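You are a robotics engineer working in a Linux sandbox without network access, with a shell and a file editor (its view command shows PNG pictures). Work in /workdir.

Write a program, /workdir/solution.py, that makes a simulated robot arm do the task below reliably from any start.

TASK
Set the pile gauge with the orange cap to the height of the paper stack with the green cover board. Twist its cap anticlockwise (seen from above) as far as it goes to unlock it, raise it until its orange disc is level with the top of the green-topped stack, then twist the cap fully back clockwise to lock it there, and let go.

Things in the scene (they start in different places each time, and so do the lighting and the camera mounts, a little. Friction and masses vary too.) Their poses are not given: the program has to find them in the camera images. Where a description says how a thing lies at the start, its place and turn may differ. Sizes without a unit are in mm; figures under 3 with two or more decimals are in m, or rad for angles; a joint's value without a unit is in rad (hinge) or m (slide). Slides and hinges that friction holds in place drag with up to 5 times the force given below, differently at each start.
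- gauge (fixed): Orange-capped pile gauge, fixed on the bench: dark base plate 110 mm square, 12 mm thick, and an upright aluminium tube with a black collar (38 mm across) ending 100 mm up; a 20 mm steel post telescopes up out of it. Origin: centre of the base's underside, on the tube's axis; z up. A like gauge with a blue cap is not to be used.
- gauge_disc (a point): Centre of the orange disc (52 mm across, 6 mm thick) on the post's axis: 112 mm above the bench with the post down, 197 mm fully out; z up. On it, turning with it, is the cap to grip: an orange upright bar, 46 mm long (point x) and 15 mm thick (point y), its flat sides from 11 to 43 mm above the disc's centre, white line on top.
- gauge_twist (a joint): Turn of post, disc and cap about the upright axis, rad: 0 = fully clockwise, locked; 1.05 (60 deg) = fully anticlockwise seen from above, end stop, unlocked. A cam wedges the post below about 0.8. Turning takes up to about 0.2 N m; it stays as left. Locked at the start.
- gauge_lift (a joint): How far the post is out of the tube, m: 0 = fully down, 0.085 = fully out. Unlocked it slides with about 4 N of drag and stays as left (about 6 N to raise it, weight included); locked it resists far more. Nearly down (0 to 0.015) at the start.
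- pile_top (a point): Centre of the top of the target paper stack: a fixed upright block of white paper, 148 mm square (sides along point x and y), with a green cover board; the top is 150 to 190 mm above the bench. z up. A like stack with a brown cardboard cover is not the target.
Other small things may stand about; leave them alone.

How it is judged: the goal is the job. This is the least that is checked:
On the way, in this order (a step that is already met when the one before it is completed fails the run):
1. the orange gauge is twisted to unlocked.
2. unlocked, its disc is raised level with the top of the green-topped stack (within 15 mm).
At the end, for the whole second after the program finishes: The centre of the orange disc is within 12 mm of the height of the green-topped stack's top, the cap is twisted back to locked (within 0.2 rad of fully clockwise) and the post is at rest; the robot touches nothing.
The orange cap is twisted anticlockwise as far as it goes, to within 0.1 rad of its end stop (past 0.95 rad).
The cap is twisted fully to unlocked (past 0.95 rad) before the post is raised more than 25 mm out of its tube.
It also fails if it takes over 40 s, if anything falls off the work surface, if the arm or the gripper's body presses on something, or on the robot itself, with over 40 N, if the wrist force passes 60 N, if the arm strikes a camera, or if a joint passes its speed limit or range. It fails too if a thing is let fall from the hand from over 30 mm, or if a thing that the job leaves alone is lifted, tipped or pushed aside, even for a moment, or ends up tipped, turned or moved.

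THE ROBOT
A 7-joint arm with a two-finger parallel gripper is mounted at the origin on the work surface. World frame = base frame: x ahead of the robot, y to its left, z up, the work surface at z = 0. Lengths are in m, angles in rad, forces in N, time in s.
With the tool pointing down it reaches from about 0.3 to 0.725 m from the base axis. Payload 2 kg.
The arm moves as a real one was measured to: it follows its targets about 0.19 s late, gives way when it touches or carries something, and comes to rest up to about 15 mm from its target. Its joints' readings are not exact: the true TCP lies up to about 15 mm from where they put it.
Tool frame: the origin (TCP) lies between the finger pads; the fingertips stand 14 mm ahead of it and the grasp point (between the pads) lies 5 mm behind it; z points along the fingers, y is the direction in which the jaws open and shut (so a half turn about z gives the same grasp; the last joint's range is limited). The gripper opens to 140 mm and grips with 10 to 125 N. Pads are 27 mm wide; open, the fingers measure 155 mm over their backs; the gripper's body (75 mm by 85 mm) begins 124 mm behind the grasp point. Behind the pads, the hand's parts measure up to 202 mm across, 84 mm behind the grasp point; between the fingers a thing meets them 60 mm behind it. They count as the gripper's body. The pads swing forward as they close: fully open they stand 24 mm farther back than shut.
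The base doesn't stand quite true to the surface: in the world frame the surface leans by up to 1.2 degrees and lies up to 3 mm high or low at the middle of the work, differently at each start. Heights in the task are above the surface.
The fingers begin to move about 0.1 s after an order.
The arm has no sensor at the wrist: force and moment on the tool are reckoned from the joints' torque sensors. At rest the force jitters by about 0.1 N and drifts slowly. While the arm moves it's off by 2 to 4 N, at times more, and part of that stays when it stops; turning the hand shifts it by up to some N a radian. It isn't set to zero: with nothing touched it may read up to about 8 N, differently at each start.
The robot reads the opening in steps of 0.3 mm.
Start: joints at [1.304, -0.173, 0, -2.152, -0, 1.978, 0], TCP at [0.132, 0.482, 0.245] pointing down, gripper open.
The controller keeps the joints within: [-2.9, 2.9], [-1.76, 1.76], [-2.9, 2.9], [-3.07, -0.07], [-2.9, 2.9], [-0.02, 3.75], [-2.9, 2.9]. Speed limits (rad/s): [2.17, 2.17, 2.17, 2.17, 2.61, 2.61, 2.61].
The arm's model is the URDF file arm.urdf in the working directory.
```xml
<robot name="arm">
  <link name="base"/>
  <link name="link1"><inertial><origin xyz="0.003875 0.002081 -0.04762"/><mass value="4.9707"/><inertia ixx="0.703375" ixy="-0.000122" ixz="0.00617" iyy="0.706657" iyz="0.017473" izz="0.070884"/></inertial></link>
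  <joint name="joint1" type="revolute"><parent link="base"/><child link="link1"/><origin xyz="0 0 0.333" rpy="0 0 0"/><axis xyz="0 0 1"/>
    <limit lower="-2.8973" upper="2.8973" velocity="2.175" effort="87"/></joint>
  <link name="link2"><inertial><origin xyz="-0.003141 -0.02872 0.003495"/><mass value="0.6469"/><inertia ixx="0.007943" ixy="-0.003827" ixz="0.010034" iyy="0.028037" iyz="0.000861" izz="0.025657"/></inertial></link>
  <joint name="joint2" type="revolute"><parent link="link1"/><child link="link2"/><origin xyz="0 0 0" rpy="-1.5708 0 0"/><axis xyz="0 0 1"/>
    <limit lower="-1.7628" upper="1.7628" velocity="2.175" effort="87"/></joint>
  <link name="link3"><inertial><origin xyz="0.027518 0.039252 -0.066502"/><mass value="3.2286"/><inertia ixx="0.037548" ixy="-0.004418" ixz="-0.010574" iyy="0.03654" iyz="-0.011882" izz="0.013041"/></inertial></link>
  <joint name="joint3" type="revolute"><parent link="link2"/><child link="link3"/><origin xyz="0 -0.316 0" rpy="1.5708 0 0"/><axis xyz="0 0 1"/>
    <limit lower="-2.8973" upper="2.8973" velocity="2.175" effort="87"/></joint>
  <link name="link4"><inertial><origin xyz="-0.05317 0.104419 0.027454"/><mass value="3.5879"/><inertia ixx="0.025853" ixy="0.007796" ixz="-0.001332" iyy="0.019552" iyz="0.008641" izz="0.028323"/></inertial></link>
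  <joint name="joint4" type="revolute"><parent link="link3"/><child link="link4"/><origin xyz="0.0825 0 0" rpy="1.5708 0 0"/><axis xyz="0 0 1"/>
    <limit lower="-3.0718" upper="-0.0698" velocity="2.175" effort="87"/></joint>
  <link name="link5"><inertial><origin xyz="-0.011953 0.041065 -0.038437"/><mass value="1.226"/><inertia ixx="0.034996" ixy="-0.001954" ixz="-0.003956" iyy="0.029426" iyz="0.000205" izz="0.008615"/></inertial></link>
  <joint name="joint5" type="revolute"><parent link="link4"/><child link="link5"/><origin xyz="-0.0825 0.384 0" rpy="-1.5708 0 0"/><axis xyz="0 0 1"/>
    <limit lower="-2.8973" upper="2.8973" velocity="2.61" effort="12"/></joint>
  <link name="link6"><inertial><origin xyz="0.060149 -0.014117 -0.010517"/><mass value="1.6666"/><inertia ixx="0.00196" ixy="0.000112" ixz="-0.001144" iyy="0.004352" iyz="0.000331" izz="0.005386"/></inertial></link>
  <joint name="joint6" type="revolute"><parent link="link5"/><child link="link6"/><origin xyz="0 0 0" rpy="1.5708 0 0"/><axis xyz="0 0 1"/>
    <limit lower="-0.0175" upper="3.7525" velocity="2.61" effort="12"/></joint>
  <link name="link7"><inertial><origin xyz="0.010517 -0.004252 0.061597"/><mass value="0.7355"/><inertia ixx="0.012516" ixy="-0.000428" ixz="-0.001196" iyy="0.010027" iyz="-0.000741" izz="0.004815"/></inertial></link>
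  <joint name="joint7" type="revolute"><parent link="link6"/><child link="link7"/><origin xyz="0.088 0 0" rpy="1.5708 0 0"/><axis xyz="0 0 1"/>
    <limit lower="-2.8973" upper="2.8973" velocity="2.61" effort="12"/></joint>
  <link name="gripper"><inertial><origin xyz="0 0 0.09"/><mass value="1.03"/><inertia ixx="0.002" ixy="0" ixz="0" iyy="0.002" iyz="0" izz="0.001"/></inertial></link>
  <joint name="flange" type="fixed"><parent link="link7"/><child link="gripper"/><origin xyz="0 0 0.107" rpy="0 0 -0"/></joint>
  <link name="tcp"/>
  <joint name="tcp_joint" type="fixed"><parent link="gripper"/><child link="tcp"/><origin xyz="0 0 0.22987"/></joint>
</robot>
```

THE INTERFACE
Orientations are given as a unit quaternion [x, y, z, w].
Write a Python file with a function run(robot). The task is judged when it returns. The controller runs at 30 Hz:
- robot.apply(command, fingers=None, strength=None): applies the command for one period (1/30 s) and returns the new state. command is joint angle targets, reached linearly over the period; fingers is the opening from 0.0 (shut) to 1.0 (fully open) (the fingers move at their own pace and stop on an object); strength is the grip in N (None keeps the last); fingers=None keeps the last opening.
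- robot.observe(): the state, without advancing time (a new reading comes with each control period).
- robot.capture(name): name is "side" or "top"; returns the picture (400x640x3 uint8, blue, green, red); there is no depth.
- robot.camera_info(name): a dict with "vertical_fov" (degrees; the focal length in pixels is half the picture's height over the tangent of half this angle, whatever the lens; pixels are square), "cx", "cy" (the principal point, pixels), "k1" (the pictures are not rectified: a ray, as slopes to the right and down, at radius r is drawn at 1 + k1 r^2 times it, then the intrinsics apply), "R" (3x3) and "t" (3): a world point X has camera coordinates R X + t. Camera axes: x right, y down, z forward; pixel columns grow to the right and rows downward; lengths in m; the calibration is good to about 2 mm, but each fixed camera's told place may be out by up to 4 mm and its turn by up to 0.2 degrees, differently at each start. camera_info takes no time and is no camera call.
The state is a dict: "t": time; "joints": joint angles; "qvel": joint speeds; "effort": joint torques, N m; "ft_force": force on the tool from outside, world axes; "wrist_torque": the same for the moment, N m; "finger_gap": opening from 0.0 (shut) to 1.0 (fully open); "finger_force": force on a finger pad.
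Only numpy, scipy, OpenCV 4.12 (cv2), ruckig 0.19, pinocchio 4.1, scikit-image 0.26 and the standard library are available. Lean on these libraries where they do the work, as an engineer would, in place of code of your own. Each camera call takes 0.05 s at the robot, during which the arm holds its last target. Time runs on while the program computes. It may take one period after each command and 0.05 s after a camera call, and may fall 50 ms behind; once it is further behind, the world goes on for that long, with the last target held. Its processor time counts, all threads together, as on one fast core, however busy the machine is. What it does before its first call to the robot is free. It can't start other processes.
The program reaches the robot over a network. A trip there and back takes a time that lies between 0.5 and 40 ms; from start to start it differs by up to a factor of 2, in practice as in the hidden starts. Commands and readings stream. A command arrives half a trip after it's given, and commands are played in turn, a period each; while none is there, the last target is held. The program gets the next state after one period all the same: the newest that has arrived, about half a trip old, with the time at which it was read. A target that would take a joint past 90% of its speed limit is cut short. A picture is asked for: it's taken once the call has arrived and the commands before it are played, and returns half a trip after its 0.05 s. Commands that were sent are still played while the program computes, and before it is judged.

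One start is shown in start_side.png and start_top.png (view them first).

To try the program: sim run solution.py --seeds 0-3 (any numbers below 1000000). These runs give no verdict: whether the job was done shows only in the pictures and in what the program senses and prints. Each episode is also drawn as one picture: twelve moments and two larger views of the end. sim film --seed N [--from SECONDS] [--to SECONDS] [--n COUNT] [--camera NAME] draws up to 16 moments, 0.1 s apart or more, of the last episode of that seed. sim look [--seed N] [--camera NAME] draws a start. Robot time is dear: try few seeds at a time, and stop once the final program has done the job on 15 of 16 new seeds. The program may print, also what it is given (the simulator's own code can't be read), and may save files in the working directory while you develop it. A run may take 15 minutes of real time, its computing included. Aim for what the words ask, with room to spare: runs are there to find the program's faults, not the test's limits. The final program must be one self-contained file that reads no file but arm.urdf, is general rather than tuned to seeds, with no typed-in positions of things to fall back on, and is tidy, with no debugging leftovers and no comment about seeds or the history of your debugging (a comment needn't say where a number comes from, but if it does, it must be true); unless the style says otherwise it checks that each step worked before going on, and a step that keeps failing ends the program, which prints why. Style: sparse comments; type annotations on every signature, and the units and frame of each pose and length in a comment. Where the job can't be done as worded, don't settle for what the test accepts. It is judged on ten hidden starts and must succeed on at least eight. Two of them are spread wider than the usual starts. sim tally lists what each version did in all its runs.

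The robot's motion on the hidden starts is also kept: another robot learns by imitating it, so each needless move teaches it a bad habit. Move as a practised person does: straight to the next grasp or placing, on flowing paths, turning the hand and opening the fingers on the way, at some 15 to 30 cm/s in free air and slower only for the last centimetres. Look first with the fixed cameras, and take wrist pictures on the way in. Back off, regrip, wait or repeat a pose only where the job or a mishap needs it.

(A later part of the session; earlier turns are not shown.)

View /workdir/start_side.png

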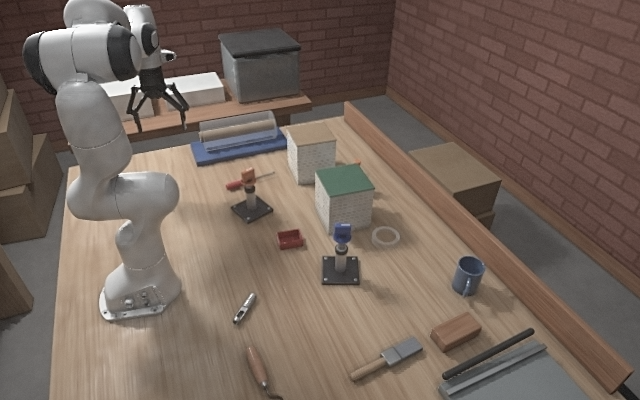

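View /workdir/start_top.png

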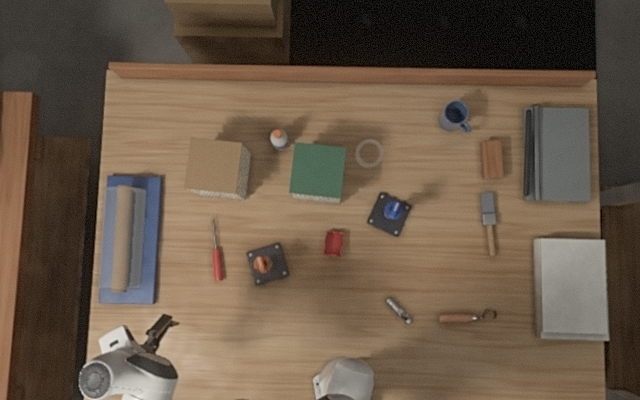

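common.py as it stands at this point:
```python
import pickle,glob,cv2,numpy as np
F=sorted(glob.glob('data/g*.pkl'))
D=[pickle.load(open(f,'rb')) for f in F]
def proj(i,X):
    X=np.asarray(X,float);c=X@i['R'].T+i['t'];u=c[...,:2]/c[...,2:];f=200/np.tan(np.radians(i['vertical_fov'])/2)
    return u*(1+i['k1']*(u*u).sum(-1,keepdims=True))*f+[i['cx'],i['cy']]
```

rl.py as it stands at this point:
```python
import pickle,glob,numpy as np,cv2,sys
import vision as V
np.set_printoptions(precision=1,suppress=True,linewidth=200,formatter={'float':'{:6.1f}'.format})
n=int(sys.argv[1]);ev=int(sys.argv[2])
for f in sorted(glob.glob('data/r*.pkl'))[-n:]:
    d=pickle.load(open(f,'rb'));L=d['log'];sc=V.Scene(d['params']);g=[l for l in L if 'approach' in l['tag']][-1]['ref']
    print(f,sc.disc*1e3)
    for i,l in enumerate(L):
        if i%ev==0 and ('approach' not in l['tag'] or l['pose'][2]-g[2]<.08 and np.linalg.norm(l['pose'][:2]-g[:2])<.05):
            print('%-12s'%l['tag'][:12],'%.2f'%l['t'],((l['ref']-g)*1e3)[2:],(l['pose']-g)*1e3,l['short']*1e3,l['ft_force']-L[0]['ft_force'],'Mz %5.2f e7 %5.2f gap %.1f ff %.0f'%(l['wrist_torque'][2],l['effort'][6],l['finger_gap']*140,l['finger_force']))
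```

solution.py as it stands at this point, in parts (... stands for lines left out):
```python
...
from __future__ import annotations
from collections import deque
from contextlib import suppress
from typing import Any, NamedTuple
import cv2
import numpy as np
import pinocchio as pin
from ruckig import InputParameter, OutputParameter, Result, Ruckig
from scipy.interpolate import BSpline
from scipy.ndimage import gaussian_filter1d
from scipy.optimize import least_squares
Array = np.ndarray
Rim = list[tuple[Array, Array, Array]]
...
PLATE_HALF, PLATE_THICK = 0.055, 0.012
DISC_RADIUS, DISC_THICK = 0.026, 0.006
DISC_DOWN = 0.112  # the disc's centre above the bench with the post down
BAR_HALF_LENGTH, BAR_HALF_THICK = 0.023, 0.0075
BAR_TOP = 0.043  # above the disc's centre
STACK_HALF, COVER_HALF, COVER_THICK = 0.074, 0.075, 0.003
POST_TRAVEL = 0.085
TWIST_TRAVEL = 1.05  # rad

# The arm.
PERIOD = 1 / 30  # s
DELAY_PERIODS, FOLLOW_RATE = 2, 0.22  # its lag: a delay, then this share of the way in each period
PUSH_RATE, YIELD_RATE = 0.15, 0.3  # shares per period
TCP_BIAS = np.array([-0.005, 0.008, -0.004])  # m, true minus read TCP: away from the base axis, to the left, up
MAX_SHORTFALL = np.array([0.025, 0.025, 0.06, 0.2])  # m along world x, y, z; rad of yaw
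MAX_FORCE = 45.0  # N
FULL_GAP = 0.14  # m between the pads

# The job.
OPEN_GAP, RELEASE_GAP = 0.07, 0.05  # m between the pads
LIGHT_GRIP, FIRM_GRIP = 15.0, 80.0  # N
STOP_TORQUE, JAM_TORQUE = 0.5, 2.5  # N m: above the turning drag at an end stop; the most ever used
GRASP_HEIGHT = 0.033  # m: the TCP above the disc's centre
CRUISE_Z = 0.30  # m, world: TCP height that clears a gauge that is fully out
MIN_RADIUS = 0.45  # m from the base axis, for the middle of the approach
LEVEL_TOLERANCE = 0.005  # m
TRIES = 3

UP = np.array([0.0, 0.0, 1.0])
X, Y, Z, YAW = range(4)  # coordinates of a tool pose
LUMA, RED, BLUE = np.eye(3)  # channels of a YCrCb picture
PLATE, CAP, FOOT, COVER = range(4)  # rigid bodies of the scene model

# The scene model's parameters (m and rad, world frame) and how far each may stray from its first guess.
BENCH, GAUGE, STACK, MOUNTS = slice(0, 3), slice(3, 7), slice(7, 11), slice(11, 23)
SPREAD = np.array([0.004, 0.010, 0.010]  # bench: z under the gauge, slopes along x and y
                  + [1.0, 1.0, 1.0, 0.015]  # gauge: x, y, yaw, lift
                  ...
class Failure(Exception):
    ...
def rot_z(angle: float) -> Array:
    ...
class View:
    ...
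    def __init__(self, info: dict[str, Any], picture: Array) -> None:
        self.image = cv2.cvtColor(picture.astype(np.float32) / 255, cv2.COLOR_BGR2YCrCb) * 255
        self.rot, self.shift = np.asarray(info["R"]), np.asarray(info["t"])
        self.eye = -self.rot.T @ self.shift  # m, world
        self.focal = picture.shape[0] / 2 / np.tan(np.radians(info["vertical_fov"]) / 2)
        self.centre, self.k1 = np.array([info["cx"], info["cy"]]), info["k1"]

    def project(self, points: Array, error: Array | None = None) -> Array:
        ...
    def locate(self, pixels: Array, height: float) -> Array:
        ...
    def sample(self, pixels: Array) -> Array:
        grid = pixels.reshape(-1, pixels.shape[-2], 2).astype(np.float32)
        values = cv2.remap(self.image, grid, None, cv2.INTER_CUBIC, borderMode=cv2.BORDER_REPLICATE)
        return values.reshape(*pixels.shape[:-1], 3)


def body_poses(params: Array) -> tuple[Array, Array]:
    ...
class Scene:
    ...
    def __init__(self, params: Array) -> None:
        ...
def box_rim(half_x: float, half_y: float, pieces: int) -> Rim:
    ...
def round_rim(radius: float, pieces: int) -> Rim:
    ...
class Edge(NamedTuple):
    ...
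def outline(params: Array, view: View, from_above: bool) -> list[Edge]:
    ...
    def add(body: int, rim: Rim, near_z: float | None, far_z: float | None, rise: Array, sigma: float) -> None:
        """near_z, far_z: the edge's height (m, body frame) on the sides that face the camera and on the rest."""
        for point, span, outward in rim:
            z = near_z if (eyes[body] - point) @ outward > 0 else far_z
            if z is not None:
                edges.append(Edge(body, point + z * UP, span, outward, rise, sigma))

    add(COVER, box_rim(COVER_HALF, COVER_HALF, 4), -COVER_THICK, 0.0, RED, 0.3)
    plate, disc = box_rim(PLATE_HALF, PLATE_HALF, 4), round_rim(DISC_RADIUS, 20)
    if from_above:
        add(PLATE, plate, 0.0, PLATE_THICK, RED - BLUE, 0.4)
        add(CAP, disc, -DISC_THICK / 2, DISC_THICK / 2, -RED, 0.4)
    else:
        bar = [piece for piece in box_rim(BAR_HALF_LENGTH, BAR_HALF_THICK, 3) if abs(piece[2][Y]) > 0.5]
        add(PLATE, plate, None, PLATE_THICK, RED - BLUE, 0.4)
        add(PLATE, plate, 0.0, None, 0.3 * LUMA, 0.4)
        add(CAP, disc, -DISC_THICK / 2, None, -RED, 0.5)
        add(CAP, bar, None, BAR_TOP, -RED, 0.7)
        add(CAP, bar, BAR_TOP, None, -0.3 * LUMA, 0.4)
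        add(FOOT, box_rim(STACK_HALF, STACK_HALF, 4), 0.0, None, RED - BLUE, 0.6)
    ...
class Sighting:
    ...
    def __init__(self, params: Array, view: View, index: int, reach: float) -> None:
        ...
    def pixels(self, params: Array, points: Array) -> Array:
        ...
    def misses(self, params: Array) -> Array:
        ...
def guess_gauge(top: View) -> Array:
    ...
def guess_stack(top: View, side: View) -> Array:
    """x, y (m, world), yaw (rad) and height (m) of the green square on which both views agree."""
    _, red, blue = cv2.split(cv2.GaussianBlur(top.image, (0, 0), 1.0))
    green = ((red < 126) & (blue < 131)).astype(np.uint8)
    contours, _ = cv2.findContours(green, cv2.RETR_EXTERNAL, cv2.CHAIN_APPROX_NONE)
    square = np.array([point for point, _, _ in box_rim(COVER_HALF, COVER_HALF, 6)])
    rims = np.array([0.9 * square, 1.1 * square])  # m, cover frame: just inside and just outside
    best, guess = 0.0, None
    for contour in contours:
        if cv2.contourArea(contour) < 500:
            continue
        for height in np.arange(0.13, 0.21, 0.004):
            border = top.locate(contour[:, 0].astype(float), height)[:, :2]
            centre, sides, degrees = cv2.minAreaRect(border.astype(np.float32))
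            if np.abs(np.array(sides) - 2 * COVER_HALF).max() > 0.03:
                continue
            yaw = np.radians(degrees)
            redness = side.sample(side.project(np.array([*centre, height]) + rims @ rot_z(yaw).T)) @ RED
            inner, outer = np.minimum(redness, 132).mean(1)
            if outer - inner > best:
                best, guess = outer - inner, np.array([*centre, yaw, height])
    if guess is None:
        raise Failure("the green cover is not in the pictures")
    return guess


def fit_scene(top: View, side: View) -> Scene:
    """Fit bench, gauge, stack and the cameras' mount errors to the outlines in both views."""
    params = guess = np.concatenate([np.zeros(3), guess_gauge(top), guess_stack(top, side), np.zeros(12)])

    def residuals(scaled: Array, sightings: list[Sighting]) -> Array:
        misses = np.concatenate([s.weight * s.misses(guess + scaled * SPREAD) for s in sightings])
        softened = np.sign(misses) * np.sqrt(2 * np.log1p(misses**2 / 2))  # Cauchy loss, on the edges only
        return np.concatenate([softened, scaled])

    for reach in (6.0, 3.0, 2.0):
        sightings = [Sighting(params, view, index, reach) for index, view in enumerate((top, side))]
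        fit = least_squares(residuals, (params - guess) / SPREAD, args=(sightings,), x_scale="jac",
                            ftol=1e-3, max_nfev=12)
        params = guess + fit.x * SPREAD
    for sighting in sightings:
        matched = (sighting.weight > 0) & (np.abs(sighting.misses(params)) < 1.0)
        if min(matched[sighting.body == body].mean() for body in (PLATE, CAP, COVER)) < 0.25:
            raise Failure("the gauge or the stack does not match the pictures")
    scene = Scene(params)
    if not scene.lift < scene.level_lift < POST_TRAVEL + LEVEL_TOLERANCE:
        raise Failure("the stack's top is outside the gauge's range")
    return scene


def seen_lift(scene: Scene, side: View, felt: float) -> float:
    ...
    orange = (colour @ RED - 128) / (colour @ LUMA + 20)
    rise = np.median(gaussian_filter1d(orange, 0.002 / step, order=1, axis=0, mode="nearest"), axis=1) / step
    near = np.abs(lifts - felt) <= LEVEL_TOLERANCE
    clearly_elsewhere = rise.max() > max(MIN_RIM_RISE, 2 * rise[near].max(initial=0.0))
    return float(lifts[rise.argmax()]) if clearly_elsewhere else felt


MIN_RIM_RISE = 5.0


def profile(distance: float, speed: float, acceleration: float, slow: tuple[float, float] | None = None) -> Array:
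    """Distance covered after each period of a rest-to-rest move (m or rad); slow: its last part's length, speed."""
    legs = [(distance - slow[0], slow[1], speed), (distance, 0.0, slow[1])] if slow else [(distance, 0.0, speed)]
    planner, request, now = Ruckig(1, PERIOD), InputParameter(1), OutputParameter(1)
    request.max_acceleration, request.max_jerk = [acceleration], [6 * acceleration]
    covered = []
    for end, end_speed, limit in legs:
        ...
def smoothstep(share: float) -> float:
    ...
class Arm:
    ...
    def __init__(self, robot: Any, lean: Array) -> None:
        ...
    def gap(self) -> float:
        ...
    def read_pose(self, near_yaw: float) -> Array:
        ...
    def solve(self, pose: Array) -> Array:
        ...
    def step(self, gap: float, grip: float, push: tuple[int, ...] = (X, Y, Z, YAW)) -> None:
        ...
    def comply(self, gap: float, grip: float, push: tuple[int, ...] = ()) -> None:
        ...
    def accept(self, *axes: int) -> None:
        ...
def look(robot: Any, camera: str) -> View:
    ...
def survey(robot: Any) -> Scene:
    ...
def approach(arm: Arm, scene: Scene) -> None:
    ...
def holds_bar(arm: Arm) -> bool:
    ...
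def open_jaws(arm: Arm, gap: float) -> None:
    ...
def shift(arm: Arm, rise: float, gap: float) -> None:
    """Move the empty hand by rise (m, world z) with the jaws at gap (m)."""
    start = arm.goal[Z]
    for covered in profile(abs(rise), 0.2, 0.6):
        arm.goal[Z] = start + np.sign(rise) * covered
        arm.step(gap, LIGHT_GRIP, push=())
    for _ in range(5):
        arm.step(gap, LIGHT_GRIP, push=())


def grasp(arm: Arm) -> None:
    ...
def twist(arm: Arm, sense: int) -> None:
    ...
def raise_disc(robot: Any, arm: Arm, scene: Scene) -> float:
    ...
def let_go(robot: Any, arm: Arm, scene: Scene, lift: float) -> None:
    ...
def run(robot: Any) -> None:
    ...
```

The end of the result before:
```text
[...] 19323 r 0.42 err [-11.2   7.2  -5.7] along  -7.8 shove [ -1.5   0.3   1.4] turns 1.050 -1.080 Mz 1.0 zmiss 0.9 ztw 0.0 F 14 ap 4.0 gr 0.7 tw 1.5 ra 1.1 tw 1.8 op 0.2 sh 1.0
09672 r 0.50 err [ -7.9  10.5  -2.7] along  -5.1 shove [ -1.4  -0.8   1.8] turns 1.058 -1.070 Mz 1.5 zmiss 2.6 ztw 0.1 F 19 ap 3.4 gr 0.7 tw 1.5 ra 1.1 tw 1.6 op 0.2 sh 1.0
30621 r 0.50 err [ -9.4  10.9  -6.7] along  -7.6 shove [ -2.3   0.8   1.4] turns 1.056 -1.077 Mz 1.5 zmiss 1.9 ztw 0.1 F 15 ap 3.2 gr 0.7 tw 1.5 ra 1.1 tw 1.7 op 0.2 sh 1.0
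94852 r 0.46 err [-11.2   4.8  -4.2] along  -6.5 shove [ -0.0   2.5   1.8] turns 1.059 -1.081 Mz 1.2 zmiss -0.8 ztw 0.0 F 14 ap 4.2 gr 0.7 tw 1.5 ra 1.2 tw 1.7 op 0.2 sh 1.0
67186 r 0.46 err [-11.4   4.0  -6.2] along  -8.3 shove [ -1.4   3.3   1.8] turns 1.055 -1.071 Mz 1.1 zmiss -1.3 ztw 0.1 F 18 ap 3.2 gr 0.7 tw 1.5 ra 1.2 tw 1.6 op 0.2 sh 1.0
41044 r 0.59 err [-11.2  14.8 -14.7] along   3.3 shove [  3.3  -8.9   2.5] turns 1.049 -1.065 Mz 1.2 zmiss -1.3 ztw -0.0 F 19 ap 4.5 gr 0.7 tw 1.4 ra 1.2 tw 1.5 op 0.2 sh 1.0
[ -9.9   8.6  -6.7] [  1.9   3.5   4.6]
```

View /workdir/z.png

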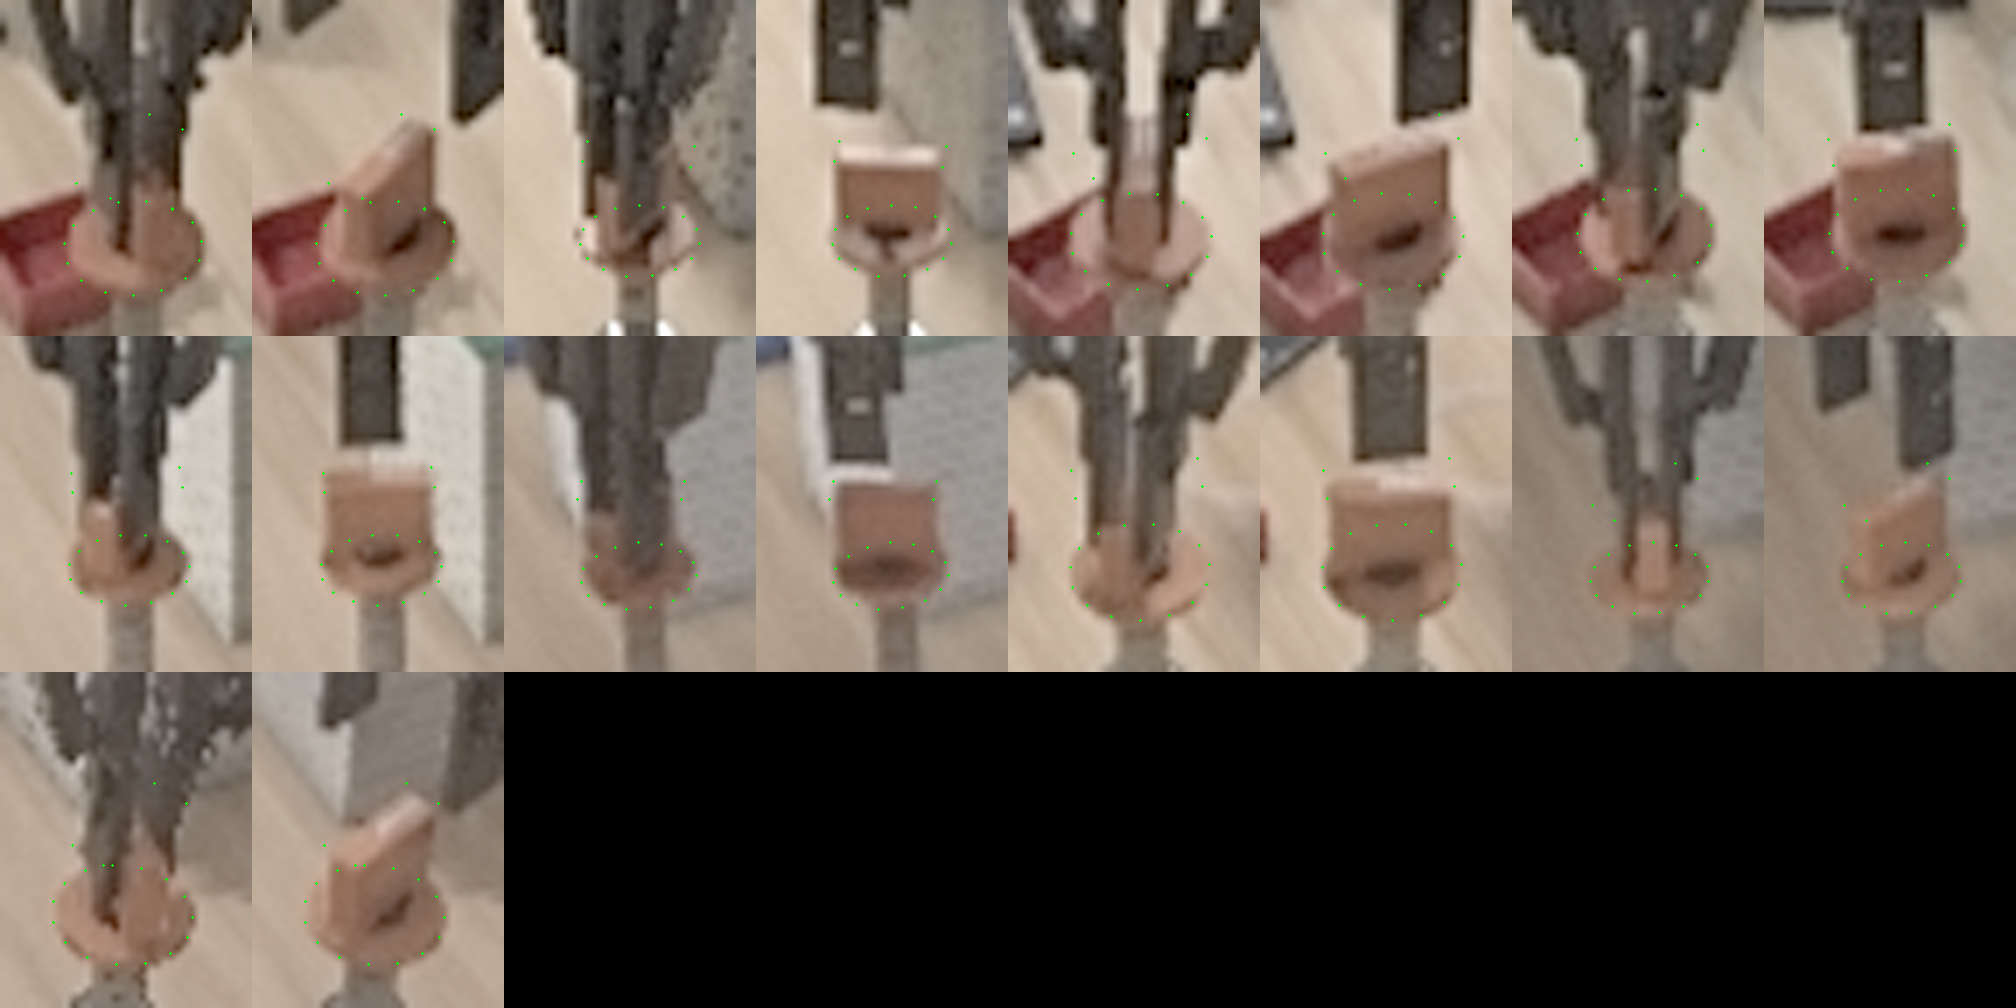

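```bash
cd /workdir; python - <<'E'
s=open('solution.py').read()
s=s.replace("[-0.005, 0.008, -0.004])  # m, true minus read TCP: away from the base axis, to the left, up","[-0.010, 0.008, -0.006])  # m, the arm's mean true minus read TCP: outward, leftward, up")
s=s.replace("MIN_RIM_RISE = 5.0\n\n\n","").replace("TRIES = 3\n","MIN_RIM_RISE = 5.0  # orangeness gained per m of lift across the disc's rim\nTRIES = 3\n")
s=s.replace("profile(abs(rise), 0.2, 0.6)","profile(abs(rise), 0.2, 1.2)")
s=s.replace("""    green = ((red < 126) & (blue < 131)).astype(np.uint8)
    contours, _ = cv2.findContours(green, cv2.RETR_EXTERNAL, cv2.CHAIN_APPROX_NONE)
""","""    green = 128 - red - 1.5 * np.maximum(blue - 128, 0)
    masks = [(green > level).astype(np.uint8) for level in (-3, 2, 7, 12)]
    contours = [c for mask in masks for c in cv2.findContours(mask, cv2.RETR_LIST, cv2.CHAIN_APPROX_SIMPLE)[0]]
""").replace("if cv2.contourArea(contour) < 500:","if not 1000 < cv2.contourArea(contour) < 6000:")
open('solution.py','w').write(s)
E
cat > stress.py <<'E'
from common import *
import solution as S,time
rng=np.random.default_rng(0)
def mod(im,k):
    x=im.astype(float)
    if k=='warm':x*=[.85,1,1.12]
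    if k=='cool':x*=[1.15,1,.88]
    if k=='green':x*=[.95,1.07,.95]
    if k=='dim':x=x*.55+rng.normal(0,3,x.shape)
    if k=='bright':x*=1.45
    if k=='haze':x=x*.6+65
    return np.clip(x,0,255).astype(np.uint8)
def fit(d,t,s):
    sc=S.fit_scene(S.View(d['top_info'],t),S.View(d['side_info'],s));return np.r_[sc.disc*1e3,(sc.level_lift-sc.lift)*1e3,np.degrees(sc.yaw)],sc
t=time.process_time();B=[fit(d,d['top'][0],d['side'][0]) for d in D];print((time.process_time()-t)/16)
for k in('other','warm','cool','green','dim','bright','haze','nofoot','halfplate'):
    E=[];bad=[]
    for d,(b,sc) in zip(D,B):
        t,s=mod(d['top'][1],k),mod(d['side'][1],k);v=S.View(d['side_info'],s)
        if k=='nofoot':
            g=S.guess_stack(S.View(d['top_info'],t),v);c=v.project(np.r_[g[:2],0]).astype(int);s[c[1]-8:c[1]+30,c[0]-40:c[0]+40]=(120,125,130)
        if k=='halfplate':
            c=v.project(sc.disc*[1,1,0]).astype(int);s[c[1]-15:c[1]+25,c[0]-8:c[0]+30]=(110,60,50)
        try: e=fit(d,t,s)[0]-b;e[4]=(e[4]+90)%180-90;E.append(e)
        except S.Failure as f: bad.append(str(f))
    print(k,np.abs(E).max(0).round(1) if E else '',len(bad),set(bad))
E
OMP_NUM_THREADS=1 OPENBLAS_NUM_THREADS=1 python stress.py
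```

```text
0.1474184456875
other [0.5 0.9 0.9 1.6 0.4] 0 set()
warm [2.6 3.9 6.2 4.6 0.6] 0 set()
cool [ 4.5  4.3  9.8 11.9  4.6] 0 set()
green [4.5 4.2 7.1 7.5 1. ] 0 set()
dim [ 4.3  3.6  5.5 10.   5.7] 0 set()
bright [1.8 3.6 2.6 2.8 0.8] 0 set()
haze [1.2 1.6 2.2 4.4 0.6] 0 set()
nofoot [ 1.   1.4 10.  10.2  0.4] 0 set()
halfplate [1.1 2.1 2.6 1.8 0.7] 0 set()
```

```bash
cd /workdir; python - <<'E'
s=open('stress.py').read()
s=s.replace("    print(k,","    print('   ',np.array(E)[:,3].round(0))\n    print(k,")
s=s.replace("E.append(e)\n","E.append(e);abs(e[3])>4 and print('     ',k,len(E)-1,(PP[-1]-PP[len(E)-1])[[0,1,2,6,10]].round(4)*1e3,e.round(1))\n")
s=s.replace("rng=","PP=[];_i=S.Scene.__init__\ndef _n(s,p):_i(s,p);PP.append(p)\nS.Scene.__init__=_n\nnp.set_printoptions(suppress=True,linewidth=200)\nrng=",1)
open('stress.py','w').write(s)
E
OMP_NUM_THREADS=1 OPENBLAS_NUM_THREADS=1 python stress.py
```

```text
0.21391232587500003
    [-1. -0.  0. -0.  1.  1. -1.  0.  2.  0.  0.  1. -0.  0. -1. -0.]
other [0.5 0.9 0.9 1.6 0.4] 0 set()
      warm 4 [ 2.9 -0.5  2.8 -1.5 -6.1] [ 0.7  0.6  1.4 -4.6  0.2]
    [-2. -2. -1. -2. -5. -2. -0. -3. -1. -1. -2. -1. -2. -2. -1. -2.]
warm [2.6 3.9 6.2 4.6 0.6] 0 set()
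      cool 1 [ -1.1  24.2   5.3  -2.6 -10.3] [-0.9 -2.8 -3.8 -7.7 -0.7]
      cool 2 [-1.   3.9  1.4 -2.3 -6.5] [-1.  -4.3 -3.3 -4.2  0.4]
      cool 3 [ -3.1   3.2  -8.7   0.4 -11.6] [ -0.3  -2.   -2.8 -11.9   0.4]
      cool 7 [-2.5 38.1  1.5  0.1 -9.1] [ 3.3  2.3 -2.5 -9.2 -0.4]
      cool 8 [ 0.8 15.8 16.5  1.8 -7.5] [-0.9 -3.5  2.6 -9.2 -0.2]
      cool 11 [ -4.2   8.4 -22.3  -5.5  -1.1] [ 4.5  0.5 -9.8  4.4  0.5]
      cool 13 [-6.1 16.7 -7.2  2.  -4.4] [ 2.2  0.2 -4.  -6.4 -1.7]
      cool 15 [ -0.6   3.1 -21.7  -6.1  -2. ] [-2.2 -1.  -6.7  4.1  0.3]
    [ -2.  -8.  -4. -12.  -4.  -1.  -2.  -9.  -9.  -2.   0.   4.   0.  -6.  -1.   4.]
cool [ 4.5  4.3  9.8 11.9  4.6] 0 set()
      green 9 [-3.4 -3.7 -2.5 -3.2  1.2] [ 1.8  1.8 -6.6  4.4  0. ]
      green 11 [-4.9 -5.3  2.2 -2.2  5.2] [ 2.9  1.1 -7.1  7.5  0.4]
      green 15 [-0.8 -1.8 -0.5 -3.9  2.7] [-0.5 -0.9 -4.7  6.6  0.5]
    [ 4.  3.  4.  2.  3.  4. -0.  2. -3.  4.  2.  7. -1.  2.  4.  7.]
green [4.5 4.2 7.1 7.5 1. ] 0 set()
      dim 1 [-0.5  8.8 -7.2 -3.1  2.7] [-0.6 -0.3 -3.6  5.7  0.3]
      dim 5 [ -3.8 -21.2  -8.4  -0.3   9.7] [ 3.3  2.8 -4.2 10.  -0.8]
      dim 9 [ 0.5  2.   5.7 -1.3 -5.5] [ 1.6  0.1 -0.7 -4.2 -0.4]
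      dim 11 [ -2.5 -10.5   3.7  -3.    6.1] [ 0.1  1.9 -5.5  9.1 -0.3]
      dim 12 [ 4.8 -8.3  7.8  0.6 -6.1] [-0.5 -3.6  5.4 -6.7  1.3]
      dim 13 [-3.5 10.3  0.5  2.8 -1.2] [-0.2  1.4 -0.6 -4.1 -5.7]
    [ 1.  6. -3. -2. -2. 10. -2. -0.  2. -4. -1.  9. -7. -4. -2. -2.]
dim [ 4.3  3.6  5.5 10.   5.7] 0 set()
    [-0. -0.  1. -0. -0.  0. -0.  1.  3.  1.  1. -0. -1.  1.  0. -2.]
bright [1.8 3.6 2.6 2.8 0.8] 0 set()
      haze 3 [-0.8  1.9  1.8  1.9 -2.5] [-0.3 -0.6  1.1 -4.4 -0.2]
    [-1.  0.  1. -4. -0.  2. -1.  1.  2.  1. -2.  1. -0. -0.  0.  1.]
haze [1.2 1.6 2.2 4.4 0.6] 0 set()
      nofoot 5 [-0.2  1.6  0.8 10.2  0. ] [ -0.1   0.8  10.  -10.2  -0.2]
      nofoot 15 [ 2.4  2.9 -0.5 -7.7 -3.3] [-1.  -1.4 -5.4  4.5  0.3]
    [  0.  -1.   1.   3.  -1. -10.  -2.   2.   2.   1.  -4.  -1.  -1.  -1.  -1.   4.]
nofoot [ 1.   1.4 10.  10.2  0.4] 0 set()
    [ 0. -1. -1. -1. -1.  0. -2. -0.  1. -0. -1. -1. -2. -1. -1. -1.]
halfplate [1.1 2.1 2.6 1.8 0.7] 0 set()
```

```bash
cd /workdir; cp solution.py sol_a.py; python - <<'E'
s=open('solution.py').read()
s=s.replace("LUMA, RED, BLUE = np.eye(3)  # channels of a YCrCb picture","LUMA, RED, BLUE, WARMTH = np.eye(4)  # channels of a View: Y, Cr, Cb, and a tint that shadows don't change")
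s=s.replace("""        self.image = cv2.cvtColor(picture.astype(np.float32) / 255, cv2.COLOR_BGR2YCrCb) * 255
""","""        luma, red, blue = cv2.split(cv2.cvtColor(picture.astype(np.float32) / 255, cv2.COLOR_BGR2YCrCb) * 255)
        warmth = 130 * (red - blue) / (cv2.GaussianBlur(luma, (0, 0), 1.3) + 5)
        self.image = cv2.merge([luma, red, blue, warmth])
""").replace("pixels.shape[:-1], 3)","pixels.shape[:-1], -1)").replace("_, red, blue = cv2.split(cv2.G","_, red, blue, _ = cv2.split(cv2.G")
s=s.replace("0.0, None, RED - BLUE, 0.6)","0.0, None, WARMTH, 0.6)")
s=s.replace("""    for reach in (6.0, 3.0, 2.0):
        sightings = [Sighting(params, view, index, reach) for index, view in enumerate((top, side))]
""","""    for reach, with_foot in ((6.0, False), (3.5, True), (2.0, True)):  # the stack's foot is faint
        sightings = [Sighting(params, view, index, reach) for index, view in enumerate((top, side))]
        for sighting in sightings:
            sighting.weight *= with_foot | (sighting.body != FOOT)
""")
open('solution.py','w').write(s)
E
sed -i "s/^for k in('other'/print(np.array(PP)[:,[0,1,2,6,10]].T.round(4)*1e3,np.mean(PP,0).round(4)*1e3)\nfor k in('other'/" stress.py
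OMP_NUM_THREADS=1 OPENBLAS_NUM_THREADS=1 python stress.py
```

```text
0.1970182351875
[[ -0.7  -3.1  -0.7  -0.3  -1.3   3.4   1.1   3.9  -0.6   0.4   3.1   3.2  -1.1   1.9   1.1  -0.1]
 [ -0.3  -6.6   3.1  -9.7  16.9   6.9  -2.9 -13.4 -12.8   5.2  -8.7  14.2  14.3 -12.1   5.8  -1.9]
 [  3.3  -0.7  10.   -4.   -2.5  10.   -3.1  -1.  -12.6   9.8   8.1  -5.3  -9.    0.8  -8.8  14.2]
 [ 10.6   7.8   6.7  14.1   7.9   8.8   8.2  13.    9.6  11.4  11.1  14.7   2.4  -0.1  12.7   2.6]
 [153.8 172.3 159.1 169.8 169.9 155.  158.4 178.9 155.9 161.6 162.3 172.3 156.6 181.9 170.7 184.6]] [   0.6   -0.1    0.6  456.6  -51.6 -165.3    8.8  702.4  126.1 1302.7  166.4    0.1   -0.2   -0.6   -0.     0.     0.    -0.2    0.2    0.2   -0.2   -0.    -0.2]
    [-1.  1.  1.  1.  1.  1. -0. -0. -0.  0. -0.  1. -1. -1. -1. -1.]
other [0.6 0.6 1.  1.4 0.4] 0 set()
    [-2.  0.  0. -1. -2. -1.  1. -3. -2. -1. -1. -0. -1. -2. -0. -2.]
warm [2.2 4.5 7.1 3.  0.6] 0 set()
      cool 3 [ -2.5   0.9 -12.6   0.4  -8.7] [-0.1 -1.5 -2.1 -9.1  0.7]
      cool 7 [-3.8 37.3 -0.9  2.  -6.3] [ 4.   2.8 -1.8 -8.3 -0.4]
      cool 8 [ 0.5 12.7 13.3  1.4 -3.8] [-0.3 -2.2  1.9 -5.3 -0.2]
      cool 11 [-3.1 -8.1 -9.1 -5.4  2.6] [-0.3 -1.5 -8.5  8.1  1.2]
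      cool 15 [ -0.3   2.4 -25.   -5.9  -0.3] [-2.3 -1.4 -6.2  5.6 -0.1]
    [ 0. -2. -2. -9. -2.  2.  0. -8. -5.  3.  3.  8.  2. -3.  1.  6.]
cool [4.  5.4 8.5 9.1 3.9] 0 set()
      green 8 [-1.7  5.9  8.8  2.7 -2.4] [ 0.5 -1.9  1.  -5.  -0.1]
      green 11 [-5.1 -5.7  1.1 -2.   4.8] [ 3.   1.3 -7.1  6.8  0.3]
      green 15 [-0.9  1.9 -0.6 -3.3  2.4] [-0.9 -1.1 -4.2  5.7  0.5]
    [ 4.  3.  3.  1.  2.  2.  0. -1. -5.  4.  2.  7.  3.  1.  2.  6.]
green [4.6 4.4 7.1 6.8 0.7] 0 set()
      dim 1 [ 1.5  8.6 -4.7 -2.9  1.8] [-1.  -1.  -1.4  4.7  0. ]
      dim 7 [-1.7 15.6  0.7 -0.1 -5.2] [-5.1  0.9 -1.8 -5.1 -1.4]
      dim 12 [ 4.5 -7.3  9.8  0.7 -6.9] [-0.6 -4.2  5.2 -7.5  1.1]
    [ 1.  5. -1. -0. -2.  3. -1. -5.  2. -2.  2.  1. -8. -3.  0. -2.]
dim [5.1 4.2 5.2 7.5 4.3] 0 set()
    [-0. -0.  1.  1. -1. -2. -0.  0.  1.  1.  1. -0. -1. -0. -1. -1.]
bright [1.7 3.1 2.4 1.6 0.5] 0 set()
    [ 0.  3.  4. -3.  2.  3.  1.  1.  2.  2. -0.  1. -0.  1.  1.  1.]
haze [1.5 1.6 2.2 3.7 0.7] 0 set()
      nofoot 2 [ 0.  -4.8 -3.8  0.4  5.1] [0.3 1.3 0.4 4.7 0.5]
      nofoot 3 [-0.  -1.2 -2.4 -3.3  1.5] [-0.1  0.3 -3.3  4.8 -0.1]
      nofoot 5 [ 0.4 -4.1 -2.6  9.6  3.3] [ 0.5  1.  10.  -6.3 -0.1]
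      nofoot 15 [ 2.6  0.1 -0.7 -7.4 -1.9] [-1.2 -1.7 -4.7  5.5  0.5]
    [ 1.  4.  5.  5.  2. -6. -0.  3.  3.  3. -1.  1.  0.  1.  1.  6.]
nofoot [ 1.2  1.7 10.   6.3  0.5] 0 set()
    [ 0. -0.  1. -1. -0.  1. -1. -0. -0. -0.  1. -1. -2. -2. -0. -1.]
halfplate [1.2 2.1 2.2 2.1 0.8] 0 set()
```

```bash
cd /workdir; 
(cat solution.py; echo "GRASP_HEIGHT=0.010"; cat tap.py) > f1.py
(cat solution.py; echo "GRASP_HEIGHT=0.064"; cat tap.py) > f2.py
(cat solution.py; cat <<'E'
_sl=seen_lift
def seen_lift(sc,v,felt):
    r=_sl(sc,v,felt);print('felt',felt,'seen',r,'want',sc.level_lift);return r
_rd=raise_disc
def raise_disc(robot,arm,sc):
    sc.lift+=0.018;sc.disc=sc.disc+0.018*UP
    return _rd(robot,arm,sc)
E
cat tap.py) > f3.py
for i in 1 2 3; do sim run f$i.py --seeds $((19+i)) | grep -v drawn; done; python st.py 3
```

View /workdir/z.png

```text
seed 20: ran (8.87 s, 0.15 s of it while the program computed)
  peaks (forces smoothed over 0.04 s; joint_speed as a share of its limit): {'wrist_N': 50.53, 'joint_speed': 0.63}
  printed:
    Stopped: the hand meets too much force.
    data/r1799215941940274337.pkl
1 run
seed 21: ran (12.92 s, 0.11 s of it while the program computed)
  peaks (forces smoothed over 0.04 s; joint_speed as a share of its limit): {'wrist_N': 16.2, 'joint_speed': 0.49}
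  printed:
    Gauge locked at 177 mm.
    data/r1799215980654488120.pkl
1 run
seed 22: ran (12.52 s, 0.19 s of it while the program computed)
  peaks (forces smoothed over 0.04 s; joint_speed as a share of its limit): {'wrist_N': 14.82, 'joint_speed': 0.48}
  printed:
    felt 0.04326485563756252 seen 0.025 want 0.04511231167704295
    felt 0.04336874280392791 seen 0.04336874280392791 want 0.04511231167704295
    felt 0.04336874280392791 seen 0.04336874280392791 want 0.04511231167704295
    Gauge locked at 157 mm.
    data/r1799216015497309814.pkl
1 run
data/r1799215941940274337.pkl incomplete
88120 r 0.54 err [ -5.7  10.6  -4.2] along   0.2 shove [ -0.1  -5.3 -13.8] turns 1.064 -1.084 Mz 1.3 zmiss 3.9 ztw 0.0 F 18 ap 2.8 gr 1.4 op 0.4 sh 0.6 gr 0.7 tw 1.5 ra 1.1 tw 1.7 op 0.2 sh 0.8
09814 r 0.46 err [-10.8  10.1  -7.5] along   0.5 shove [  0.4  -2.2   2.2] turns 1.047 -1.066 Mz 0.9 zmiss 2.8 ztw 0.1 F 17 ap 3.9 gr 0.7 tw 1.4 ra 2.0 tw 1.6 op 0.2 sh 0.8
[ -8.2  10.4  -5.9] [  2.6   0.3   1.6]
```

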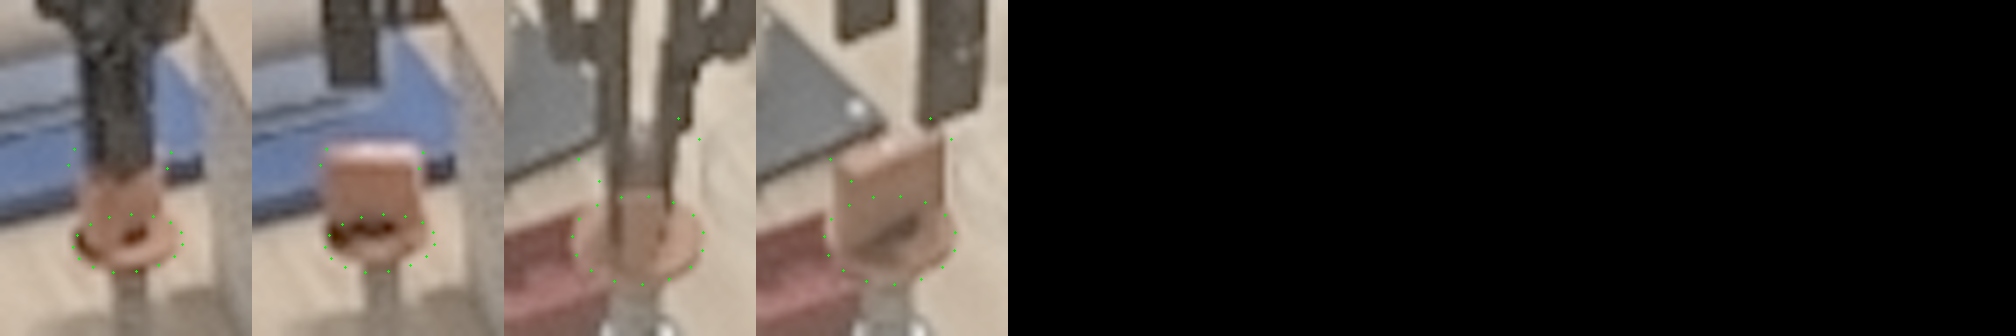

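```bash
cd /workdir; cat > rl.py <<'E'
import pickle,glob,numpy as np,sys
np.set_printoptions(precision=1,suppress=True,linewidth=200,formatter={'float':'{:6.1f}'.format})
f=sorted(glob.glob('data/r*.pkl'))[-int(sys.argv[1])];t0,t1,ev=map(float,sys.argv[2:5])
d=pickle.load(open(f,'rb'));L=d['log'];g=[l for l in L if 'approach' in l['tag']][-1]['ref']
for i,l in enumerate(L):
    if i%ev==0 and t0<l['t']<t1: print('%-6s'%l['tag'][:6],'%.2f'%l['t'],((l['ref']-g)*1e3)[2:],(l['pose']-g)*1e3,l['short']*1e3,l['ft_force']-L[0]['ft_force'],'Mz %5.2f gap %.1f ff %.0f'%(l['wrist_torque'][2],l['finger_gap']*140,l['finger_force']))
E
python rl.py 3 3.6 9 3; echo; python rl.py 2 7.4 9.4 2
```

```text
approa 3.70 [  76.1    0.0] [  -3.5    5.4  130.4    9.6] [   8.4   -3.7   -7.4   16.1] [   7.0   -3.8    4.7] Mz  1.11 gap 70.3 ff 0
approa 3.80 [  55.1    0.0] [   4.6   -1.5  102.5    3.5] [   6.1   -1.4   -9.0   17.4] [   6.6   -4.2    4.1] Mz  1.02 gap 70.0 ff 0
approa 3.90 [  39.1    0.0] [   8.3   -2.5   72.2    4.8] [   3.2    0.1   -8.1   16.8] [   5.1   -3.2    2.5] Mz  0.86 gap 70.0 ff 0
approa 4.00 [  27.9    0.0] [   7.4   -1.0   45.7    7.2] [   1.0    0.6   -4.9   15.0] [   7.2   -2.6    0.0] Mz  1.10 gap 70.0 ff 0
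approa 4.10 [  19.5    0.0] [   4.4    1.0   27.5    8.5] [  -0.0    0.2   -1.0   12.7] [   8.0   -1.8   -0.6] Mz  1.21 gap 70.0 ff 0
approa 4.20 [  11.5    0.0] [   1.5    2.3   18.2    8.5] [  -0.1   -0.5    2.1   10.5] [   7.9   -2.4    0.8] Mz  1.23 gap 70.0 ff 0
approa 4.30 [   4.3    0.0] [   0.5    2.8   14.5    8.5] [   0.0   -1.3    3.2    8.4] [   8.7   -2.9    2.1] Mz  1.34 gap 70.0 ff 0
approa 4.40 [   0.6    0.0] [   0.5    2.8   12.3    8.4] [  -0.0   -2.0    2.5    6.3] [   8.2   -2.1    3.7] Mz  1.24 gap 70.0 ff 0
approa 4.50 [   0.0    0.0] [   0.5    2.6    9.7    8.0] [  -0.1   -2.7    0.9    4.4] [   7.2   -2.1    3.2] Mz  1.14 gap 70.0 ff 0
grasp  4.60 [   0.0    0.0] [   0.0    2.2    6.7    6.9] [  -0.1   -2.1   -0.3    2.7] [   7.9   -2.4    2.5] Mz  1.22 gap 70.0 ff 0
grasp  4.70 [   0.0    0.0] [  -0.3    1.6    4.2    5.5] [  -0.1   -1.3   -1.0    1.7] [   7.8   -2.9    2.5] Mz  1.23 gap 69.6 ff 0
grasp  4.80 [   0.0    0.0] [  -0.4    1.5    2.5    5.1] [  -0.0   -0.8   -1.4    1.0] [   8.4   -2.2    2.6] Mz  1.26 gap 62.4 ff 0
grasp  4.90 [   0.0    0.0] [  -0.2    0.3    1.9    5.7] [  -0.0   -0.5   -1.6    0.6] [   4.7   -0.8    8.6] Mz  1.16 gap 49.8 ff 16
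grasp  5.00 [   0.0    0.0] [  -0.4   -1.4    2.7    2.7] [  -0.0   -0.3   -2.3    0.4] [   7.5   -2.1    7.2] Mz  1.24 gap 46.5 ff 16
grasp  5.10 [   0.0    0.0] [  -0.3   -1.6    2.8    2.4] [  -0.0   -0.2   -3.1    0.2] [   6.8   -3.4    6.5] Mz  1.26 gap 45.9 ff 17
grasp  5.20 [   0.0    0.0] [  -0.3   -1.6    2.8    2.4] [  -0.0   -0.1   -3.8    0.1] [   6.6   -3.6    6.3] Mz  1.27 gap 45.9 ff 17
grasp  5.30 [   0.0    0.0] [  -0.1   -3.3    5.0   -1.1] [  -0.0   -0.1   -2.9    0.1] [   1.6   22.1   23.4] Mz  1.39 gap 24.4 ff 74
twist  5.40 [   5.6    3.4] [  -0.1    0.3    5.5    3.3] [   0.1   -1.8   -5.8   -2.4] [   3.2   -1.8    8.4] Mz  0.96 gap 18.1 ff 88
twist  5.50 [   5.6   20.7] [  -0.2    0.3    5.5    3.1] [   0.1   -1.1   -3.6   -2.4] [   3.8   -0.9    7.7] Mz  0.95 gap 18.1 ff 88
twist  5.60 [   5.6   74.1] [  -0.2    0.3    5.6    3.1] [   0.1   -0.7   -2.2    0.2] [   4.2   -1.0    6.2] Mz  0.96 gap 18.1 ff 88
twist  5.70 [   5.6  166.2] [  -0.2    0.3    5.6   14.6] [   0.0   -0.4   -1.3    9.9] [   4.3   -2.5    5.1] Mz  0.69 gap 18.1 ff 88
twist  5.80 [   5.6  282.2] [  -0.3    0.0    5.6   58.2] [   0.0   -0.3   -0.8   25.7] [   2.5   -3.6    2.6] Mz  0.05 gap 18.1 ff 92
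twist  5.90 [   5.6  402.2] [  -0.6   -0.7    5.6  134.3] [   0.0   -0.2   -0.5   45.2] [   0.4   -0.8    3.4] Mz -0.32 gap 18.1 ff 101
twist  6.00 [   5.6  522.2] [  -0.2   -1.2    5.7  247.6] [   0.0   -0.1   -0.3   62.0] [   1.4   -1.0    4.0] Mz -0.48 gap 18.1 ff 110
twist  6.10 [   5.6  642.2] [  -0.5   -1.8    5.8  364.2] [   0.0   -0.1   -0.2   76.9] [   1.1    0.7    3.8] Mz -0.94 gap 18.1 ff 119
twist  6.20 [   5.6  762.2] [   1.5   -0.9    6.1  518.1] [   0.0   -0.0   -0.1   82.3] [   3.4   -2.0    2.1] Mz  0.14 gap 18.5 ff 119
twist  6.30 [   5.6  879.2] [   1.3   -1.3    6.1  649.8] [   0.0   -0.0   -0.1   82.3] [   0.2    0.4    5.6] Mz -0.59 gap 18.5 ff 125
twist  6.40 [   5.6  974.2] [   2.7    0.4    6.1  795.2] [   0.0   -0.0   -0.0   78.2] [   2.0   -0.3    1.4] Mz  0.86 gap 18.5 ff 125
twist  6.50 [   5.6 1031.1] [   2.5    0.1    6.0  917.8] [   0.0   -0.0   -0.0   66.1] [  -2.7    0.5    4.5] Mz -0.04 gap 18.5 ff 124
twist  6.60 [   5.6 1056.3] [   2.3    0.2    5.9  996.8] [   0.0   -0.0   -0.0   56.1] [  -3.4   -0.4    4.2] Mz -0.27 gap 18.5 ff 121
raise_ 6.70 [   6.0 1015.2] [   2.1    0.1    5.9 1040.1] [   0.0   -0.0   -0.4   72.0] [  -3.3   -0.0    4.3] Mz -0.40 gap 18.5 ff 120
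raise_ 6.80 [   7.8 1015.2] [   2.1   -0.0    5.9 1054.8] [   0.0   -0.0   -0.4   44.2] [  -3.1    0.5    4.7] Mz -0.42 gap 18.5 ff 119
raise_ 6.90 [  13.1 1015.2] [   2.0   -0.0    5.9 1054.5] [   0.0   -0.0   -0.1   27.1] [  -2.6    1.0    4.5] Mz -0.40 gap 18.5 ff 119
raise_ 7.00 [  21.8 1015.2] [   2.0   -0.0    5.9 1048.4] [   0.0   -0.0    1.2   16.7] [  -1.4    0.6    1.3] Mz -0.25 gap 18.5 ff 119
raise_ 7.10 [  31.8 1015.2] [   2.0   -0.0    6.1 1040.3] [   0.0   -0.0    4.1   10.2] [   0.9   -1.1   -5.7] Mz -0.20 gap 18.5 ff 119
raise_ 7.20 [  41.6 1015.2] [   2.0   -0.0    6.3 1034.3] [   0.0   -0.0    9.2    6.3] [   4.3   -2.7  -16.3] Mz -0.12 gap 18.5 ff 118
raise_ 7.30 [  49.5 1015.2] [   2.0   -0.0    6.5 1030.7] [   0.0   -0.0   16.7    3.9] [   7.0   -4.0  -27.0] Mz -0.08 gap 18.5 ff 119
raise_ 7.40 [  53.7 1015.2] [   2.1   -0.1    6.8 1028.4] [   0.0   -0.0   26.2    2.4] [   8.5   -4.9  -36.1] Mz -0.07 gap 18.5 ff 122
raise_ 7.50 [  54.7 1015.2] [   2.2   -0.2    7.1 1026.8] [   0.0   -0.0   37.1    1.5] [   8.1   -5.0  -43.4] Mz -0.06 gap 18.5 ff 128

twist  7.47 [ -13.8 1063.5] [  -2.5   -4.4  -13.8 1032.4] [   0.0    0.0   -0.0   33.3] [   1.8   -0.5    1.4] Mz -0.05 gap 8.9 ff 85
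twist  7.53 [ -13.8 1073.5] [  -2.5   -4.4  -13.8 1049.5] [   0.0    0.0   -0.0   30.0] [   1.5   -1.0    2.3] Mz -0.23 gap 8.9 ff 86
raise_ 7.60 [ -13.8 1053.5] [  -2.5   -4.4  -13.8 1055.6] [   0.0    0.0   -0.0   46.1] [   1.5   -0.8    2.4] Mz -0.53 gap 8.9 ff 86
raise_ 7.67 [ -13.4 1053.5] [  -2.5   -4.4  -13.8 1058.5] [   0.0    0.0   -0.0   33.3] [   1.6   -0.8    2.3] Mz -0.63 gap 8.9 ff 86
raise_ 7.73 [ -12.0 1053.5] [  -2.5   -4.4  -13.8 1059.0] [   0.0    0.0    0.0   24.0] [   1.6   -0.8    2.3] Mz -0.67 gap 8.9 ff 86
raise_ 7.80 [  -8.8 1053.5] [  -2.5   -4.4  -13.8 1059.0] [   0.0    0.0    0.1   17.4] [   1.7   -0.7    1.9] Mz -0.66 gap 8.9 ff 86
raise_ 7.87 [  -4.0 1053.5] [  -2.4   -4.4  -13.7 1059.0] [   0.0    0.0    0.5   12.5] [   1.9   -0.5    0.5] Mz -0.66 gap 8.9 ff 86
raise_ 7.93 [   2.1 1053.5] [  -2.4   -4.4  -13.7 1058.7] [   0.0    0.0    1.5    9.1] [   2.2   -0.3   -1.8] Mz -0.60 gap 8.9 ff 86
raise_ 8.00 [   8.7 1053.5] [  -2.4   -4.4  -13.6 1057.8] [   0.0    0.0    3.2    6.6] [   2.5   -0.0   -5.0] Mz -0.54 gap 8.9 ff 85
raise_ 8.07 [  15.4 1053.5] [  -2.4   -4.3  -13.5 1056.5] [   0.0    0.0    5.8    4.7] [   3.0    0.1   -8.6] Mz -0.47 gap 8.9 ff 85
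raise_ 8.13 [  22.0 1053.5] [  -2.4   -4.3  -13.4 1055.4] [   0.0    0.0    9.5    3.4] [   3.3    0.6  -12.5] Mz -0.43 gap 8.9 ff 85
raise_ 8.20 [  28.7 1053.5] [  -2.3   -4.3  -13.1 1054.6] [   0.0    0.0   14.2    2.5] [   3.4    0.9  -14.9] Mz -0.42 gap 8.9 ff 84
raise_ 8.27 [  35.2 1053.5] [  -2.2   -4.3  -11.0 1054.0] [   0.0    0.0   19.6    1.8] [   3.8    0.7  -16.6] Mz -0.38 gap 8.9 ff 84
raise_ 8.33 [  40.9 1053.5] [  -2.1   -4.2   -5.8 1053.5] [   0.0    0.0   25.0    1.3] [   2.6    0.2  -17.5] Mz -0.36 gap 8.9 ff 84
raise_ 8.40 [  45.1 1053.5] [  -2.0   -4.2    2.5 1053.0] [   0.0    0.0   29.6    0.9] [   2.2   -0.9  -17.2] Mz -0.23 gap 8.9 ff 84
raise_ 8.47 [  47.5 1053.5] [  -1.8   -4.2   13.2 1052.4] [   0.0    0.0   33.0    0.7] [   1.7   -0.9  -16.2] Mz -0.27 gap 8.9 ff 84
raise_ 8.53 [  48.5 1053.5] [  -1.7   -4.2   24.7 1051.8] [   0.0    0.0   34.8    0.5] [   2.4    0.3  -15.2] Mz -0.48 gap 8.9 ff 84
raise_ 8.60 [  48.6 1053.5] [  -1.6   -4.2   35.5 1051.4] [   0.0    0.0   35.2    0.4] [   1.5   -0.7  -15.1] Mz -0.28 gap 8.9 ff 84
raise_ 8.67 [  48.6 1053.5] [  -1.5   -4.2   44.1 1051.1] [   0.0    0.0   34.5    0.3] [   2.0   -0.3  -15.1] Mz -0.37 gap 8.9 ff 84
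twist  8.80 [  47.4 1053.3] [  -1.4   -4.2   52.6 1050.8] [   0.0    0.0   29.8    0.7] [   1.7   -0.8  -15.2] Mz -0.23 gap 8.9 ff 84
twist  8.87 [  47.4 1049.5] [  -1.4   -4.2   53.0 1050.8] [   0.0    0.0   21.5    1.4] [   2.1   -0.6  -14.2] Mz -0.24 gap 8.9 ff 84
twist  8.93 [  47.4 1035.0] [  -1.4   -4.2   53.0 1050.7] [   0.0    0.0   15.6    1.8] [   2.1   -0.6  -14.7] Mz -0.21 gap 8.9 ff 84
twist  9.00 [  47.4 1003.9] [  -1.5   -4.3   52.9 1049.2] [   0.0    0.0   11.2    1.3] [   1.9   -0.3  -10.5] Mz -0.18 gap 8.9 ff 85
twist  9.07 [  47.4  955.0] [  -1.6   -4.3   52.8 1043.2] [   0.0    0.0    8.1   -0.9] [   2.1    0.0   -7.8] Mz  0.01 gap 8.9 ff 85
twist  9.13 [  47.4  889.5] [  -1.6   -4.3   52.7 1030.4] [   0.0    0.0    5.9   -5.9] [   1.5   -0.3   -5.0] Mz  0.39 gap 8.9 ff 85
twist  9.20 [  47.4  813.3] [  -1.6   -4.3   52.7 1003.7] [   0.0    0.0    4.2  -13.6] [   1.9   -0.2   -3.0] Mz  0.33 gap 8.9 ff 85
twist  9.27 [  47.4  733.5] [  -1.6   -4.3   52.6  957.6] [   0.0    0.0    3.1  -22.3] [   1.9   -0.7   -1.3] Mz  0.36 gap 8.9 ff 85
twist  9.33 [  47.4  653.5] [  -1.6   -4.3   52.6  894.9] [   0.0    0.0    2.2  -30.6] [   1.6   -1.6   -0.7] Mz  0.46 gap 8.9 ff 85
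```

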